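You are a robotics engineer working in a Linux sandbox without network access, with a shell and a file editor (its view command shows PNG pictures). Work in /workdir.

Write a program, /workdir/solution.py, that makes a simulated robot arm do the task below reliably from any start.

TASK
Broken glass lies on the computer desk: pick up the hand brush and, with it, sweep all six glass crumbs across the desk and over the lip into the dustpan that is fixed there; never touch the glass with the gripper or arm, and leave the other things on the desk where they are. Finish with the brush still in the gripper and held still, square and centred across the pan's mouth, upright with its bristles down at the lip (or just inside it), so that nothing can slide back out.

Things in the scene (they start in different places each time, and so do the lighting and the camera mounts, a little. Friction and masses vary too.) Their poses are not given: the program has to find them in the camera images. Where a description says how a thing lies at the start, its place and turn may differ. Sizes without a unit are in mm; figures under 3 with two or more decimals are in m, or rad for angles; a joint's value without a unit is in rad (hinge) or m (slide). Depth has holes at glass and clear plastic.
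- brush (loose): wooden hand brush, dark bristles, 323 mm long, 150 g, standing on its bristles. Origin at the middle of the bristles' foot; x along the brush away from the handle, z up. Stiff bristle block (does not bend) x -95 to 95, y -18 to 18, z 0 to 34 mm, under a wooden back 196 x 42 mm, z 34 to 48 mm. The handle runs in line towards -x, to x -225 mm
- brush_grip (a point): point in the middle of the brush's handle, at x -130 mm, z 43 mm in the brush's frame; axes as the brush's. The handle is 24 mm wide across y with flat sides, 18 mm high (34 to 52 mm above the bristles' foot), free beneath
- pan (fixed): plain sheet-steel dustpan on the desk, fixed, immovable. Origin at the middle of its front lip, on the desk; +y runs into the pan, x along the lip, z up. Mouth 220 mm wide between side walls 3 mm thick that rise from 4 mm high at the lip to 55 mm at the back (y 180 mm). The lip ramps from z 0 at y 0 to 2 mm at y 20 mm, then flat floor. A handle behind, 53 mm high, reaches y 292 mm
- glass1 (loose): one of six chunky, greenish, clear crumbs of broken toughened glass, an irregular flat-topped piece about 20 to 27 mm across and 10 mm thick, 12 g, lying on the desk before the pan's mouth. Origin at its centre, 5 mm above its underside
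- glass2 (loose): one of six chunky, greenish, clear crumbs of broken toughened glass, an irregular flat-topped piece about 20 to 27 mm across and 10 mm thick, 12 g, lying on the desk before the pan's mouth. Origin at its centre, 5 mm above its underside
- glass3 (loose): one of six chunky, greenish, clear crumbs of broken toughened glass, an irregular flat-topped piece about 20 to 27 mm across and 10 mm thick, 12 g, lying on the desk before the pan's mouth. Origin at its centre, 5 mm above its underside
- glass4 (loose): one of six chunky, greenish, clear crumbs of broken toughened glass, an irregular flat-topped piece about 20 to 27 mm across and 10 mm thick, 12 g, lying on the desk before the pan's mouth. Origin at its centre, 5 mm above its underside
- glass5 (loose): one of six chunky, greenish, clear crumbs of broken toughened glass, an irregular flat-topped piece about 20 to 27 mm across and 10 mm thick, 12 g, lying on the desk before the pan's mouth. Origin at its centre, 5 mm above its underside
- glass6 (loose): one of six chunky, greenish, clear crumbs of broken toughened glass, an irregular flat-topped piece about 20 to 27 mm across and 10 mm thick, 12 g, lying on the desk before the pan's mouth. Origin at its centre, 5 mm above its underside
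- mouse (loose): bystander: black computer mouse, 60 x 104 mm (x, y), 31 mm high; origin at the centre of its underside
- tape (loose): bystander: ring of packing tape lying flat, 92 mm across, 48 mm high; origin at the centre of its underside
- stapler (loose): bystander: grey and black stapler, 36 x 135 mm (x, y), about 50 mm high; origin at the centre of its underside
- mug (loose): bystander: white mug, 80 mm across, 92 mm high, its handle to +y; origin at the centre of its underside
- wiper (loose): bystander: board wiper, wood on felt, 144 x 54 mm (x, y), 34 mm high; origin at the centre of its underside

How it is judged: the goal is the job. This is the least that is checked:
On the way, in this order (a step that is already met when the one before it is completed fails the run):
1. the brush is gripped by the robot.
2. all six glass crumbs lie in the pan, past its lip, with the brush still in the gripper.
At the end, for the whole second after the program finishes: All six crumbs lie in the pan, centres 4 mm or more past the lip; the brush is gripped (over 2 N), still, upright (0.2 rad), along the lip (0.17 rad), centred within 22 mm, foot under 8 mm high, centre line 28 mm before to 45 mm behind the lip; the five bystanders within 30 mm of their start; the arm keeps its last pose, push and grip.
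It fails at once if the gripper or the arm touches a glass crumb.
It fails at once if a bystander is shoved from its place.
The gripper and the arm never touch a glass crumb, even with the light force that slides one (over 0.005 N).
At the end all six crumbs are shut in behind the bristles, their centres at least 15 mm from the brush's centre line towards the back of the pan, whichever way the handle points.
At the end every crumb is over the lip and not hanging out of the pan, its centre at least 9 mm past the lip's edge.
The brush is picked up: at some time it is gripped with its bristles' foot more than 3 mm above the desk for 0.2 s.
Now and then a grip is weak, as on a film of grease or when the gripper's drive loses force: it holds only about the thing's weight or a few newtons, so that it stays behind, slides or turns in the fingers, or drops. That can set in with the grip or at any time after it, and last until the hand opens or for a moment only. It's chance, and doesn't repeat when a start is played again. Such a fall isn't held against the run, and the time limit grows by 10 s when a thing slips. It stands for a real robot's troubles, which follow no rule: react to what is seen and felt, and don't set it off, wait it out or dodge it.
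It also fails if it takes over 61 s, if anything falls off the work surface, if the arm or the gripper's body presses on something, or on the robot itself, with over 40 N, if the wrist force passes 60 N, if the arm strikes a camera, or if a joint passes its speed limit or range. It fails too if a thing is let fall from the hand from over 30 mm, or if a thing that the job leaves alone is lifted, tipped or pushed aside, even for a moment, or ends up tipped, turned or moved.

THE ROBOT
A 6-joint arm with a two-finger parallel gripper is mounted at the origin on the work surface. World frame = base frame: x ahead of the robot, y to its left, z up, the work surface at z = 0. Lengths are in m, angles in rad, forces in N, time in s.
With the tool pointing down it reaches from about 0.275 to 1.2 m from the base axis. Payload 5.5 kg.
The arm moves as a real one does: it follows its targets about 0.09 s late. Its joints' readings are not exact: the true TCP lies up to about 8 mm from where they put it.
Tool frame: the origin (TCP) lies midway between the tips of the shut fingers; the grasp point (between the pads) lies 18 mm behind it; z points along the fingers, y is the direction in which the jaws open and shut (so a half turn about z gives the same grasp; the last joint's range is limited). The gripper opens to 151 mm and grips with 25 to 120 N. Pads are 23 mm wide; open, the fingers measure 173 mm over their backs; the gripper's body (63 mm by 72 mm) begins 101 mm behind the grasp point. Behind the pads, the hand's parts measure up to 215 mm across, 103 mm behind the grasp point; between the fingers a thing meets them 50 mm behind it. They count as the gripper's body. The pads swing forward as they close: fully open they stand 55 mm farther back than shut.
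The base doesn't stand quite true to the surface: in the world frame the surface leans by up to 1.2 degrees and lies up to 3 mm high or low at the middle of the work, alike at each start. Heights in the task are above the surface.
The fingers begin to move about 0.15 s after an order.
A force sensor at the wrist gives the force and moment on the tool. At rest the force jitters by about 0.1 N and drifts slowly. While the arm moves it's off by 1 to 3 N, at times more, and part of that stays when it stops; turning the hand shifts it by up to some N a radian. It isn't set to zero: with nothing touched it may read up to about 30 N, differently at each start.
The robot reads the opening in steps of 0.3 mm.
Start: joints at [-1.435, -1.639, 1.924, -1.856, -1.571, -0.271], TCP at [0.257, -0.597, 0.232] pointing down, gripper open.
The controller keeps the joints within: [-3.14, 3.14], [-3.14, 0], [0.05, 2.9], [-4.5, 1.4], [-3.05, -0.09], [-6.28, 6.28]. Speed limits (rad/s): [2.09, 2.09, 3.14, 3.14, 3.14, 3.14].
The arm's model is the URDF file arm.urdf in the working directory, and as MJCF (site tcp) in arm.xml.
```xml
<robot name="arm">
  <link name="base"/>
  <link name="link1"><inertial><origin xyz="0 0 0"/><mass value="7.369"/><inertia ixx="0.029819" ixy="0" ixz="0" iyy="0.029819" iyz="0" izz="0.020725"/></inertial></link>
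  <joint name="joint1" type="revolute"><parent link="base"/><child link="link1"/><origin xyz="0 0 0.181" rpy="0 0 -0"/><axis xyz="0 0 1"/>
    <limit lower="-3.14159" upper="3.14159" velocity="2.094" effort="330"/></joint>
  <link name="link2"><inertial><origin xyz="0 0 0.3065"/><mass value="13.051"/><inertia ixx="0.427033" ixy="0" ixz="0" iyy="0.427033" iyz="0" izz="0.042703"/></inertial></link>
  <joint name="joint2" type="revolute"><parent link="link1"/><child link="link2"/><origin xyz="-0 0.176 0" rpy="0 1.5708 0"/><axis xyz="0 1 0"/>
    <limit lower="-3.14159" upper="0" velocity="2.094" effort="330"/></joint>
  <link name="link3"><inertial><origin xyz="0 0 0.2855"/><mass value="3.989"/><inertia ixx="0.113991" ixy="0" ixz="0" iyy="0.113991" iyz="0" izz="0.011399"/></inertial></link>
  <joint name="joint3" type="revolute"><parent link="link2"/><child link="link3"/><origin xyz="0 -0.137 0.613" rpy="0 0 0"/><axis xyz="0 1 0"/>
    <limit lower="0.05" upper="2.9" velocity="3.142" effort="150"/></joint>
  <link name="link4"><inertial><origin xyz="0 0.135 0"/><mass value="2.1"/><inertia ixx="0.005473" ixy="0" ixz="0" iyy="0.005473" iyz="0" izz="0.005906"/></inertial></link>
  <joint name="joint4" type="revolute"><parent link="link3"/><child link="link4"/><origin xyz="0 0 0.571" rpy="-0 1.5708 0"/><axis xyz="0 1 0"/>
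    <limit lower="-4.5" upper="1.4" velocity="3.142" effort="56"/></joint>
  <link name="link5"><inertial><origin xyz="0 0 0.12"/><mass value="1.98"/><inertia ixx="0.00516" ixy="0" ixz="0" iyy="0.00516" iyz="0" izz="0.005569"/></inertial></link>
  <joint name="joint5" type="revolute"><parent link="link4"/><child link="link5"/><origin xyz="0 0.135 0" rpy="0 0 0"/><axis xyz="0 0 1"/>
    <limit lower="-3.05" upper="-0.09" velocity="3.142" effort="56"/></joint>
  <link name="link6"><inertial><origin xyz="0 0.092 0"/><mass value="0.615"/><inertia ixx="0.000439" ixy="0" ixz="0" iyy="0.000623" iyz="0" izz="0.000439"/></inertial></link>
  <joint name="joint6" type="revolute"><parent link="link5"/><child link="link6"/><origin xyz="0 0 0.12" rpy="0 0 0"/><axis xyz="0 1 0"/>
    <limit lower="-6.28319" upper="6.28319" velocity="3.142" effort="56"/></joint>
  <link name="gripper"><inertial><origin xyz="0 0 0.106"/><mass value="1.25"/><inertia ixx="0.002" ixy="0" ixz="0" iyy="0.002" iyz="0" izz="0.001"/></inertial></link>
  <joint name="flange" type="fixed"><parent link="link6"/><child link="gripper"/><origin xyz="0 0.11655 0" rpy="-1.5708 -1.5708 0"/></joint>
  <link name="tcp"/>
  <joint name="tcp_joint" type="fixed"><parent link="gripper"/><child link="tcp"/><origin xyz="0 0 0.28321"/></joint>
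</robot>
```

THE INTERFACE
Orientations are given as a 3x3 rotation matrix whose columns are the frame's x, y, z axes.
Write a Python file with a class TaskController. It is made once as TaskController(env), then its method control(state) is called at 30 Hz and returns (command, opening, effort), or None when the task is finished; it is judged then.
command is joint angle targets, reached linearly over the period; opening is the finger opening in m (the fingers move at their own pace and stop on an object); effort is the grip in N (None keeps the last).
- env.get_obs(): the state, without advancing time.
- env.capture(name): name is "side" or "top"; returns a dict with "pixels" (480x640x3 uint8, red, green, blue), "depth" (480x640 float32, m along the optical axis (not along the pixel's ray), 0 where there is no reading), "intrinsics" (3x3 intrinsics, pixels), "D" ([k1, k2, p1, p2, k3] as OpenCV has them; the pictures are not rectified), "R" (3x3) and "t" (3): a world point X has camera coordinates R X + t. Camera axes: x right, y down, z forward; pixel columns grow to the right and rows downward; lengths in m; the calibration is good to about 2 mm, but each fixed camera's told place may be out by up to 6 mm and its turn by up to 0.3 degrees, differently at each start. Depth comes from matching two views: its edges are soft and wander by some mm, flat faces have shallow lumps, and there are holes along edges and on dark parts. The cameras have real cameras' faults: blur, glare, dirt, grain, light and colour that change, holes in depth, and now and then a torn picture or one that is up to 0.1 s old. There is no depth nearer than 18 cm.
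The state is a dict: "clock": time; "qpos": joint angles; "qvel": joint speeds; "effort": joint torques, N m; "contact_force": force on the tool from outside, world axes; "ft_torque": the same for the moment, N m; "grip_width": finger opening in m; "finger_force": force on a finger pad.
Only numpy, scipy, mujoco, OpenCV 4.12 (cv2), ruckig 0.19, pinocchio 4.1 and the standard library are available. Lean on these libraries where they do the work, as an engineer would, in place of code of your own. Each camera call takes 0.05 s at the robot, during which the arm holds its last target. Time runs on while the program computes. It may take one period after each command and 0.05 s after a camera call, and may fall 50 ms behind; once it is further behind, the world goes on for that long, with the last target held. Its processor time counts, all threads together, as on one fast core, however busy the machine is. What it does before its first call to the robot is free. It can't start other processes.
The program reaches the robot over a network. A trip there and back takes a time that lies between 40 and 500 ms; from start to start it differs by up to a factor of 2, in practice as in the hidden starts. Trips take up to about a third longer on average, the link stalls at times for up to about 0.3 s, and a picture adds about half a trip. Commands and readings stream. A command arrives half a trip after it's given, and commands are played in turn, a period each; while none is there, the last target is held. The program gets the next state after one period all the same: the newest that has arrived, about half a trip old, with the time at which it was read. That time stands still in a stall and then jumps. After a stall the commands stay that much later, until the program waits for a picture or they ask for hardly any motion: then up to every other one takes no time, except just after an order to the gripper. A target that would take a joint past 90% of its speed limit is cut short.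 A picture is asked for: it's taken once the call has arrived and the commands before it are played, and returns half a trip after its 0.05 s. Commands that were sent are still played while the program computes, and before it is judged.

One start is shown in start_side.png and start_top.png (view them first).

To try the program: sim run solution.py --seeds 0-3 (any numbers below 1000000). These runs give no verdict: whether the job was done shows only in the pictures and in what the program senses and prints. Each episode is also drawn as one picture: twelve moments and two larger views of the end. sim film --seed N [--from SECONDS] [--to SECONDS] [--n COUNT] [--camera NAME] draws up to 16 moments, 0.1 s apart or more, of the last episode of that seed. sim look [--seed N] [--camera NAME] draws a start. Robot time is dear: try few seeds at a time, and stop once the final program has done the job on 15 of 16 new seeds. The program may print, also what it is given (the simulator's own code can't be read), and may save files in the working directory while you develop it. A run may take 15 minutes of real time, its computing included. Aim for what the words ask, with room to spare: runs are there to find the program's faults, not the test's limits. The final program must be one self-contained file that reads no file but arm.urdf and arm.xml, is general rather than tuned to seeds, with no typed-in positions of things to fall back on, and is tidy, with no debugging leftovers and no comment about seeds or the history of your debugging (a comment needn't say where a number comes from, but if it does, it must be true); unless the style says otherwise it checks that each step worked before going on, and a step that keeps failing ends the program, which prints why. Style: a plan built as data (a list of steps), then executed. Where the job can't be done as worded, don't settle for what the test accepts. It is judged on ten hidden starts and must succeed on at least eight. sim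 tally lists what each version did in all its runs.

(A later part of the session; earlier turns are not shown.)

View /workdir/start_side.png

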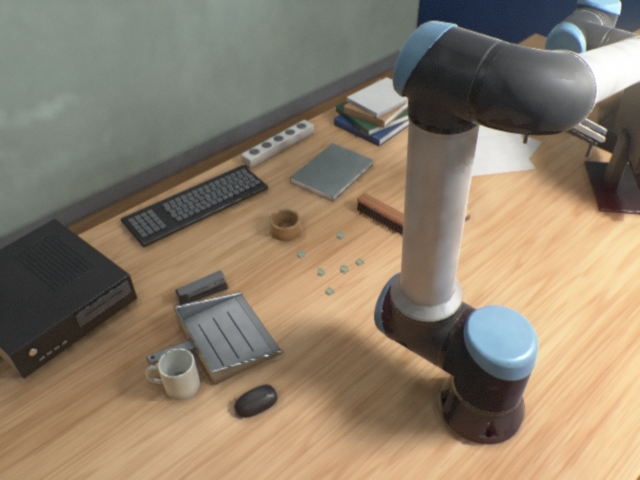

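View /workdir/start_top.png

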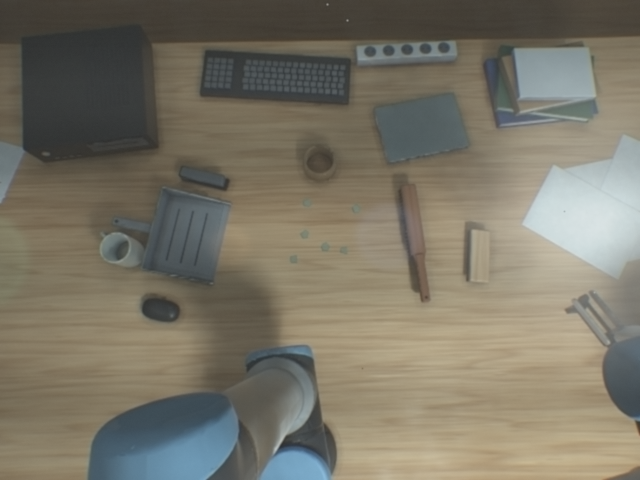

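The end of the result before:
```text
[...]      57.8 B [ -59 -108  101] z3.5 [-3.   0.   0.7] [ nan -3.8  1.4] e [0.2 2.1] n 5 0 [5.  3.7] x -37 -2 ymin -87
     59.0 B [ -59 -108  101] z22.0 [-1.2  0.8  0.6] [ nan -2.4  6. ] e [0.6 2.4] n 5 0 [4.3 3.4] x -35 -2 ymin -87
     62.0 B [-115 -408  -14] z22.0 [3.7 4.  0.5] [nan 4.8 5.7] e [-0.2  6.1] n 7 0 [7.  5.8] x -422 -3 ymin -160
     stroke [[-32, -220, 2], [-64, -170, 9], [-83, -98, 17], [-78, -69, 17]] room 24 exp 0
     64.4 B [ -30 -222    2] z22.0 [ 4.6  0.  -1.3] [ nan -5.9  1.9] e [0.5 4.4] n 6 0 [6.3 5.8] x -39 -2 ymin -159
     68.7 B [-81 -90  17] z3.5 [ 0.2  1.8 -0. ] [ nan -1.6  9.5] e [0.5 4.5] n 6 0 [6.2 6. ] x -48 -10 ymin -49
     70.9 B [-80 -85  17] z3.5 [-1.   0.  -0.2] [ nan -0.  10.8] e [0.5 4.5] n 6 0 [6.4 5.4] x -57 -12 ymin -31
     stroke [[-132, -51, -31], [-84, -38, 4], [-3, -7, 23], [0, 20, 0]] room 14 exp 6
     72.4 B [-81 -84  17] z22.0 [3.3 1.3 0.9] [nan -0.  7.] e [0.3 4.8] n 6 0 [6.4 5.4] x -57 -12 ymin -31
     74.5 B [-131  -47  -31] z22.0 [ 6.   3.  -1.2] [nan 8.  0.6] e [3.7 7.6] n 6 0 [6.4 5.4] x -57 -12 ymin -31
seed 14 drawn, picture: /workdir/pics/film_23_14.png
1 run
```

```bash
cd /workdir; cat > lg.py <<'E'
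import pickle,sys,numpy as np
np.set_printoptions(precision=2,suppress=True,linewidth=170)
L,I=pickle.load(open(f'data/{sys.argv[1]}.pkl','rb'));a,b,n=map(float,sys.argv[2:5])
S=[(s,p) for s,p in L if a<=s['clock']<=b];f0=S[0][0]['contact_force'];m0=S[0][0]['ft_torque']
for s,p in S[::int(n)]: print('%.2f'%s['clock'],(p[:3]*1e3).round(1),(s['contact_force']-f0).round(1),s['ft_torque']-m0,'%.1f %.0f'%(s['grip_width']*1e3,s['finger_force']),'v%.3f'%abs(s['qvel']).max())
E
python lg.py k519_158 12.75 18 3; echo; python lg.py k519_158 3 9 4; echo; python lg.py k598_85 10 14 3; sim film --seed 14 --from 23 --to 39 --n 16 --camera side
```

```text
12.77 [389.1  87.7  33.1] [0. 0. 0.] [0. 0. 0.] 17.5 104 v0.021
13.53 [389.1  87.7  33.1] [-0.   0.1 -0. ] [ 0.02  0.03 -0.01] 17.5 104 v0.002
13.64 [389.1  87.6  33.1] [0.  0.2 0.2] [0.02 0.03 0.01] 17.5 104 v0.003
13.73 [388.4  89.7  33.1] [-0.3 -0.1  0.3] [0.03 0.03 0.02] 17.5 104 v0.003
13.83 [386.8  94.3  33.1] [ 0.4 -0.5 -0.1] [-0.14 -0.04 -0.03] 17.5 104 v0.020
13.93 [385.   99.5  33.1] [-0.1 -0.6 -0.1] [-0.15 -0.05 -0.02] 17.5 104 v0.096
14.03 [383.3 104.6  33.1] [-0.7  0.2  0.3] [-0.09 -0.04 -0.02] 17.5 104 v0.134
14.13 [381.6 109.8  33.1] [-0.7  0.2  0.2] [-0.09 -0.05 -0.02] 17.5 104 v0.139
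14.24 [380.  115.   33.1] [-0.1 -0.5 -0.6] [-0.11 -0.05 -0.02] 17.5 104 v0.140
14.33 [378.8 120.3  33.1] [ 0.4 -0.   0.6] [-0.12 -0.07 -0.02] 17.5 104 v0.141
14.44 [378.2 125.7  33.1] [ 0.1 -0.2  0.2] [-0.16 -0.06 -0.03] 17.5 104 v0.149
14.53 [378.  131.1  33.1] [-0.2 -0.   0.5] [-0.14 -0.03 -0.03] 17.5 104 v0.156
14.64 [377.8 136.5  33.6] [-0.3 -0.8  0.4] [-0.16 -0.02 -0.03] 17.5 104 v0.160
14.74 [377.7 141.9  34.1] [-0.5  0.6  0.1] [-0.07 -0.01 -0.02] 17.5 104 v0.160
14.83 [377.6 147.3  34.6] [-0.6 -0.8 -0.3] [-0.05  0.02 -0.02] 17.5 104 v0.161
14.93 [377.4 152.7  35.1] [-0.5 -0.5 -0.2] [-0.06  0.02 -0.02] 17.5 104 v0.161
14.93 [377.3 158.1  35.1] [-0.5 -0.5 -0.2] [-0.06  0.02 -0.02] 17.5 104 v0.161
14.93 [377.2 163.6  35.1] [-0.5 -0.5 -0.2] [-0.06  0.02 -0.02] 17.5 104 v0.161
15.23 [377.1 169.   35.1] [-0.1 -1.7 -0.7] [-0.26  0.   -0.03] 17.5 104 v0.032
15.33 [377.  173.9  35.1] [ 0.2 -0.3 -0.9] [-0.08  0.02 -0.01] 17.5 104 v0.143
15.43 [376.9 176.1  35.1] [ 0.1 -0.3  0. ] [-0.06  0.   -0.02] 17.5 104 v0.157
15.54 [376.9 176.3  35.1] [ 0.7 -0.4  0.1] [-0.07 -0.02 -0.01] 17.5 104 v0.157
15.63 [376.9 176.3  35.1] [ 0.9 -0.   1. ] [-0.06 -0.04 -0.01] 17.5 104 v0.146
15.73 [376.9 175.8  35.1] [0.8 0.  0.6] [-0.   -0.05 -0.01] 17.5 104 v0.082
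15.83 [377.  173.   35.1] [ 0.4 -0.4  1. ] [-0.12 -0.05 -0.02] 17.5 104 v0.016
15.93 [377.1 169.3  35.1] [-0.   0.1  1.7] [0.1  0.   0.01] 17.5 104 v0.006
16.03 [377.1 167.4  35.1] [-0.2  0.4  0.6] [ 0.25 -0.06  0.04] 17.5 104 v0.060
16.14 [377.1 167.3  35.1] [-0.5  0.2  0.8] [ 0.15 -0.04  0.02] 17.5 104 v0.094
16.24 [377.1 167.3  35.1] [ 0.5 -0.2  0.9] [ 0.04 -0.03  0.01] 17.5 104 v0.058
16.33 [377.1 167.3  35.1] [0.2 0.  0.7] [ 0.08 -0.03  0.02] 17.5 104 v0.015
17.06 [377.1 167.3  35.1] [0.2 0.2 0.6] [ 0.1  -0.06  0.02] 17.5 104 v0.003
17.16 [377.1 167.2  35.1] [0.2 0.2 0.7] [ 0.11 -0.06  0.02] 17.5 104 v0.002
17.25 [377.1 166.5  35.1] [-0.   0.4  0.7] [ 0.11 -0.06  0.02] 17.5 104 v0.003
17.37 [377.1 166.4  35.1] [-0.1  0.2  0.6] [ 0.13 -0.04  0.03] 17.5 104 v0.013
17.47 [377.1 166.4  35.1] [-0.1  0.3  0.6] [ 0.1  -0.04  0.03] 17.5 104 v0.007
17.56 [377.1 166.4  35.1] [-0.2  0.5  0.6] [ 0.12 -0.04  0.03] 17.5 104 v0.003
17.66 [377.1 166.4  34.7] [-0.1  0.3  0.6] [ 0.14 -0.03  0.03] 17.5 104 v0.002
17.77 [377.1 166.4  35. ] [-0.3  0.4  2. ] [0.06 0.13 0.01] 17.5 104 v0.005

3.02 [ 472.5 -343.8   71.7] [0. 0. 0.] [0. 0. 0.] 70.1 0 v0.379
3.16 [ 472.5 -343.8   46. ] [-0.6  1.  -1.2] [ 0.    0.02 -0.01] 70.1 0 v0.424
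3.28 [ 472.5 -343.8   30.5] [ 1.3  0.3 -0.9] [-0.    0.01 -0.  ] 70.1 0 v0.433
3.43 [ 472.5 -343.8   29. ] [-0.8  0.6 -1.7] [-0.01 -0.   -0.01] 70.1 0 v0.231
3.57 [ 472.5 -343.8   29. ] [-0.   0.6 -0.8] [0.   0.01 0.  ] 70.1 0 v0.027
3.69 [ 472.5 -343.8   29. ] [ 0.   0.8 -0.6] [-0.01  0.    0.  ] 70.1 0 v0.004
3.83 [ 472.5 -343.8   29. ] [ 0.1  0.5 -0.7] [-0.01  0.01  0.  ] 70.1 0 v0.002
3.96 [ 472.5 -343.8   29. ] [ 0.2  0.5 -0.8] [-0.01  0.   -0.  ] 55.7 0 v0.002
4.09 [ 472.5 -343.8   29. ] [ 0.1  0.8 -0.6] [-0.01  0.01 -0.  ] 34.4 0 v0.002
4.22 [ 472.5 -343.8   29. ] [-0.4  2.3 10.9] [0.76 0.03 0.1 ] 17.5 104 v0.007
4.36 [ 472.5 -343.8   29. ] [-1.4  1.9  9.2] [0.63 0.3  0.06] 17.5 104 v0.002
4.49 [ 472.5 -343.8   29.4] [-1.4  2.1  9.3] [0.63 0.29 0.06] 17.5 104 v0.001
4.62 [ 472.5 -343.8   38.6] [-0.1  1.5  6.7] [ 0.33 -0.29  0.04] 17.5 104 v0.005
4.76 [ 472.5 -343.8   50.1] [-0.1  1.2 -3.9] [0.04 0.21 0.01] 17.5 104 v0.162
4.90 [ 472.5 -343.8   51.6] [-0.4  1.1 -1.6] [ 0.    0.16 -0.  ] 17.5 104 v0.174
5.03 [ 472.5 -343.8   51.6] [ 0.4  0.6 -1.9] [-0.    0.16 -0.  ] 17.5 104 v0.024
6.08 [ 472.6 -342.6   51.6] [ 0.4  0.4 -2.1] [ 0.01  0.16 -0.  ] 17.5 104 v0.002
6.21 [ 473.4 -329.6   51.6] [ 0.2 -0.5 -1.9] [-0.11  0.18 -0.01] 17.5 104 v0.014
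6.34 [ 475.1 -300.2   51.6] [-0.3 -1.1 -2.3] [-0.32  0.19 -0.02] 17.5 104 v0.129
6.48 [ 477.5 -262.5   51.6] [ 0.1 -1.4 -1.1] [-0.3   0.18 -0.02] 17.5 104 v0.298
6.61 [ 479.3 -233.    51.6] [ 1.   0.9 -0.4] [ 0.01  0.16 -0.  ] 17.5 104 v0.384
6.73 [ 480.1 -220.1   51.6] [ 1.   2.8 -1.7] [0.32 0.15 0.02] 17.5 104 v0.319
6.87 [ 480.2 -218.8   51.6] [ 0.6  2.3 -2.7] [0.35 0.16 0.02] 17.5 104 v0.146
7.02 [ 480.2 -218.8   51.6] [ 0.3  0.7 -1.8] [ 0.07  0.17 -0.  ] 17.5 104 v0.012
7.80 [ 480.2 -218.2   47.6] [ 0.1 -0.1 -2. ] [-0.02  0.17 -0.01] 17.5 104 v0.002
7.95 [ 480.2 -218.2   44.6] [-0.1  0.6 -0.8] [-0.    0.14 -0.  ] 17.5 104 v0.087
8.07 [ 480.2 -218.2   44.6] [ 0.4  0.3 -2.5] [-0.    0.19 -0.  ] 17.5 104 v0.046
8.21 [ 480.2 -218.2   44.6] [-0.1  0.1 -2.2] [-0.01  0.17 -0.01] 17.5 104 v0.003
8.34 [ 480.2 -218.2   43.2] [ 0.1  0.3 -2. ] [-0.01  0.17 -0.  ] 17.5 104 v0.002
8.47 [ 480.2 -218.2   41.3] [ 0.1  0.3 -1.6] [-0.02  0.17 -0.01] 17.5 104 v0.029
8.60 [ 480.2 -218.2   39.5] [ 0.3  0.7 -1.9] [-0.01  0.17 -0.  ] 17.5 104 v0.033
8.74 [ 480.2 -218.2   37.6] [ 0.2  0.9 -2. ] [ 0.    0.17 -0.  ] 17.5 104 v0.034
8.88 [ 480.2 -218.2   35.7] [-0.1  0.3 -2. ] [-0.    0.17 -0.01] 17.5 104 v0.033

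10.00 [ 479.  -209.5   33.1] [0. 0. 0.] [0. 0. 0.] 18.0 103 v0.007
10.11 [ 476.9 -201.2   33.1] [-0.2 -0.7  0.1] [-0.1  -0.02  0.01] 18.0 103 v0.037
10.19 [ 474.1 -190.1   33.1] [ 0.1 -0.7 -0.2] [-0.12 -0.03  0.  ] 18.0 103 v0.074
10.31 [ 471.2 -178.6   33.1] [ 0.8 -0.9 -0.3] [-0.07 -0.02  0.  ] 18.0 103 v0.123
10.41 [ 468.3 -167.1   33.1] [ 0.7  0.2 -0.6] [0.01 0.   0.01] 18.0 103 v0.140
10.50 [ 465.4 -155.6   33.1] [-0.6  0.1 -0.5] [0.02 0.02 0.02] 18.0 103 v0.148
10.60 [ 462.4 -144.1   33.1] [-0.1  0.3 -0.4] [0.02 0.03 0.01] 18.0 103 v0.153
10.70 [ 459.5 -132.6   33.1] [-0.4  0.2 -1.2] [0.02 0.02 0.  ] 18.0 103 v0.160
10.80 [ 456.6 -121.1   33.1] [-0.1  0.1 -0.7] [0.02 0.01 0.  ] 18.0 103 v0.166
10.90 [ 453.7 -109.6   33.1] [ 1.2 -0.5 -0.1] [ 0.01  0.01 -0.01] 18.0 103 v0.168
11.00 [450.8 -98.1  33.1] [ 0.4 -0.  -0.3] [0.01 0.01 0.  ] 18.0 103 v0.176
11.10 [448.1 -86.6  33.1] [-0.1  1.4  0.8] [ 0.    0.01 -0.  ] 18.0 103 v0.183
11.20 [448.1 -74.8  33.1] [ 0.5 -0.6 -0.7] [0.01 0.02 0.  ] 18.0 103 v0.188
11.31 [451.  -63.4  33.1] [-0.7 -0.3 -0.3] [-0.01  0.13 -0.01] 18.0 103 v0.216
11.40 [454.  -52.   33.1] [-0.3 -0.6 -0.5] [ 0.01  0.12 -0.  ] 18.0 104 v0.256
11.50 [457.1 -40.6  33.1] [-0.2 -1.   0.4] [-0.01  0.03 -0.01] 18.0 104 v0.269
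11.60 [460.2 -29.2  33.1] [-1.4 -1.2  0.2] [-0.04 -0.   -0.03] 18.0 104 v0.268
11.71 [463.2 -17.9  33.1] [-0.9 -0.1 -1.2] [-0.02  0.01 -0.  ] 18.0 104 v0.271
11.81 [465.7  -8.5  33.1] [-0.1  0.6 -0.2] [-0.08  0.   -0.03] 18.0 104 v0.271
11.91 [466.9  -2.7  33.1] [-0.4  0.2  0.5] [ 0.05 -0.01 -0.  ] 18.0 104 v0.245
12.01 [467.2  -0.5  33.1] [0.4 0.1 0.7] [ 0.09 -0.04  0.  ] 18.0 104 v0.172
12.10 [467.2  -0.3  33.1] [-1.5 -0.5  4.5] [-0.37  0.21 -0.01] 17.7 95 v0.086
12.12 [467.2  -0.3  33.1] [-0.5  0.9  3.1] [-0.21 -0.02 -0.02] 17.7 95 v0.073
12.30 [467.2  -0.3  33.1] [ 0.  -0.2  1.6] [-0.17 -0.13 -0.05] 23.3 12 v0.002
12.41 [467.2  -0.3  33.1] [-0.2 -0.   1.7] [-0.16 -0.1  -0.05] 23.3 12 v0.001
12.49 [467.2  -0.3  32.2] [-0.2 -0.1  1.8] [-0.14 -0.1  -0.04] 23.3 12 v0.002
12.61 [467.2  -0.3  31.6] [-0.3  0.   2.4] [-0.14 -0.05 -0.04] 23.3 12 v0.019
12.70 [467.2  -0.3  32.3] [-9.8  0.3 27.2] [0.07 2.63 0.03] 17.2 102 v0.042
12.80 [467.2  -0.3  32.3] [-6.8  1.9 21.9] [0.79 1.82 0.09] 17.0 107 v0.002
12.90 [467.2  -0.3  32.3] [1.7 0.3 7.4] [ 0.13 -1.15  0.01] 17.0 105 v0.009
13.01 [467.2  -0.3  32.3] [-0.   0.1  0.4] [-0.   -0.08  0.  ] 23.5 12 v0.015
13.11 [467.2  -0.3  32.3] [-0.2  0.2  1.3] [ 0.04 -0.11  0.01] 39.2 0 v0.002
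13.21 [467.2  -0.3  32.3] [-0.2 -0.1  1.4] [ 0.03 -0.12  0.01] 55.4 0 v0.002
13.31 [467.2  -0.3  32.3] [-0.  -0.1  1.3] [ 0.03 -0.13  0.  ] 69.6 0 v0.004
13.40 [467.2  -0.3  32.3] [-0.2  0.   1.1] [ 0.03 -0.13  0.01] 70.1 0 v0.002
13.51 [467.2  -0.3  32.4] [-0.2 -0.1  1. ] [ 0.02 -0.13  0.  ] 70.1 0 v0.002
13.61 [467.2  -0.3  36.8] [-0.  -0.1  1.1] [ 0.03 -0.13  0.01] 70.1 0 v0.003
13.62 [467.2  -0.3  54.2] [-0.2 -0.1  1.3] [ 0.03 -0.12  0.01] 70.1 0 v0.003
13.80 [467.2  -0.3  80.8] [ 0.   0.1 -0.2] [ 0.01 -0.14  0.01] 70.1 0 v0.075
13.90 [467.2  -0.3 105.4] [-0.1 -0.5 -1.4] [ 0.03 -0.1   0.  ] 70.1 0 v0.400
14.00 [467.2  -0.3 118.1] [-0.8  0.5  0.3] [ 0.02 -0.13  0.01] 70.1 0 v0.633
picture: /workdir/pics/part_0_14.png
```

View /workdir/pics/part_0_14.png

```bash
cd /workdir; cat > im.py <<'E'
import pickle,sys,cv2,numpy as np
cols=[]
for a in sys.argv[1:]:
    k,i=(a.split(':')+['-1'])[:2];L,I=pickle.load(open(f'data/{k}.pkl','rb'));t,cs=I[int(i)];col=[]
    for px,z,u in cs:
        u=u.astype(int);r=60;col.append(cv2.resize(px[u[1]-r:u[1]+r,u[0]-r:u[0]+r,::-1],None,fx=4,fy=4,interpolation=cv2.INTER_CUBIC))
    cols.append(np.vstack(col))
cols+=[cols[0]*0]*(-len(cols)%4)
cv2.imwrite('m.png',np.vstack([np.hstack(cols[i:i+4]) for i in range(0,len(cols),4)]))
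E
python im.py k519_158:2 k519_158 k598_85 k587_97
```

View /workdir/m.png

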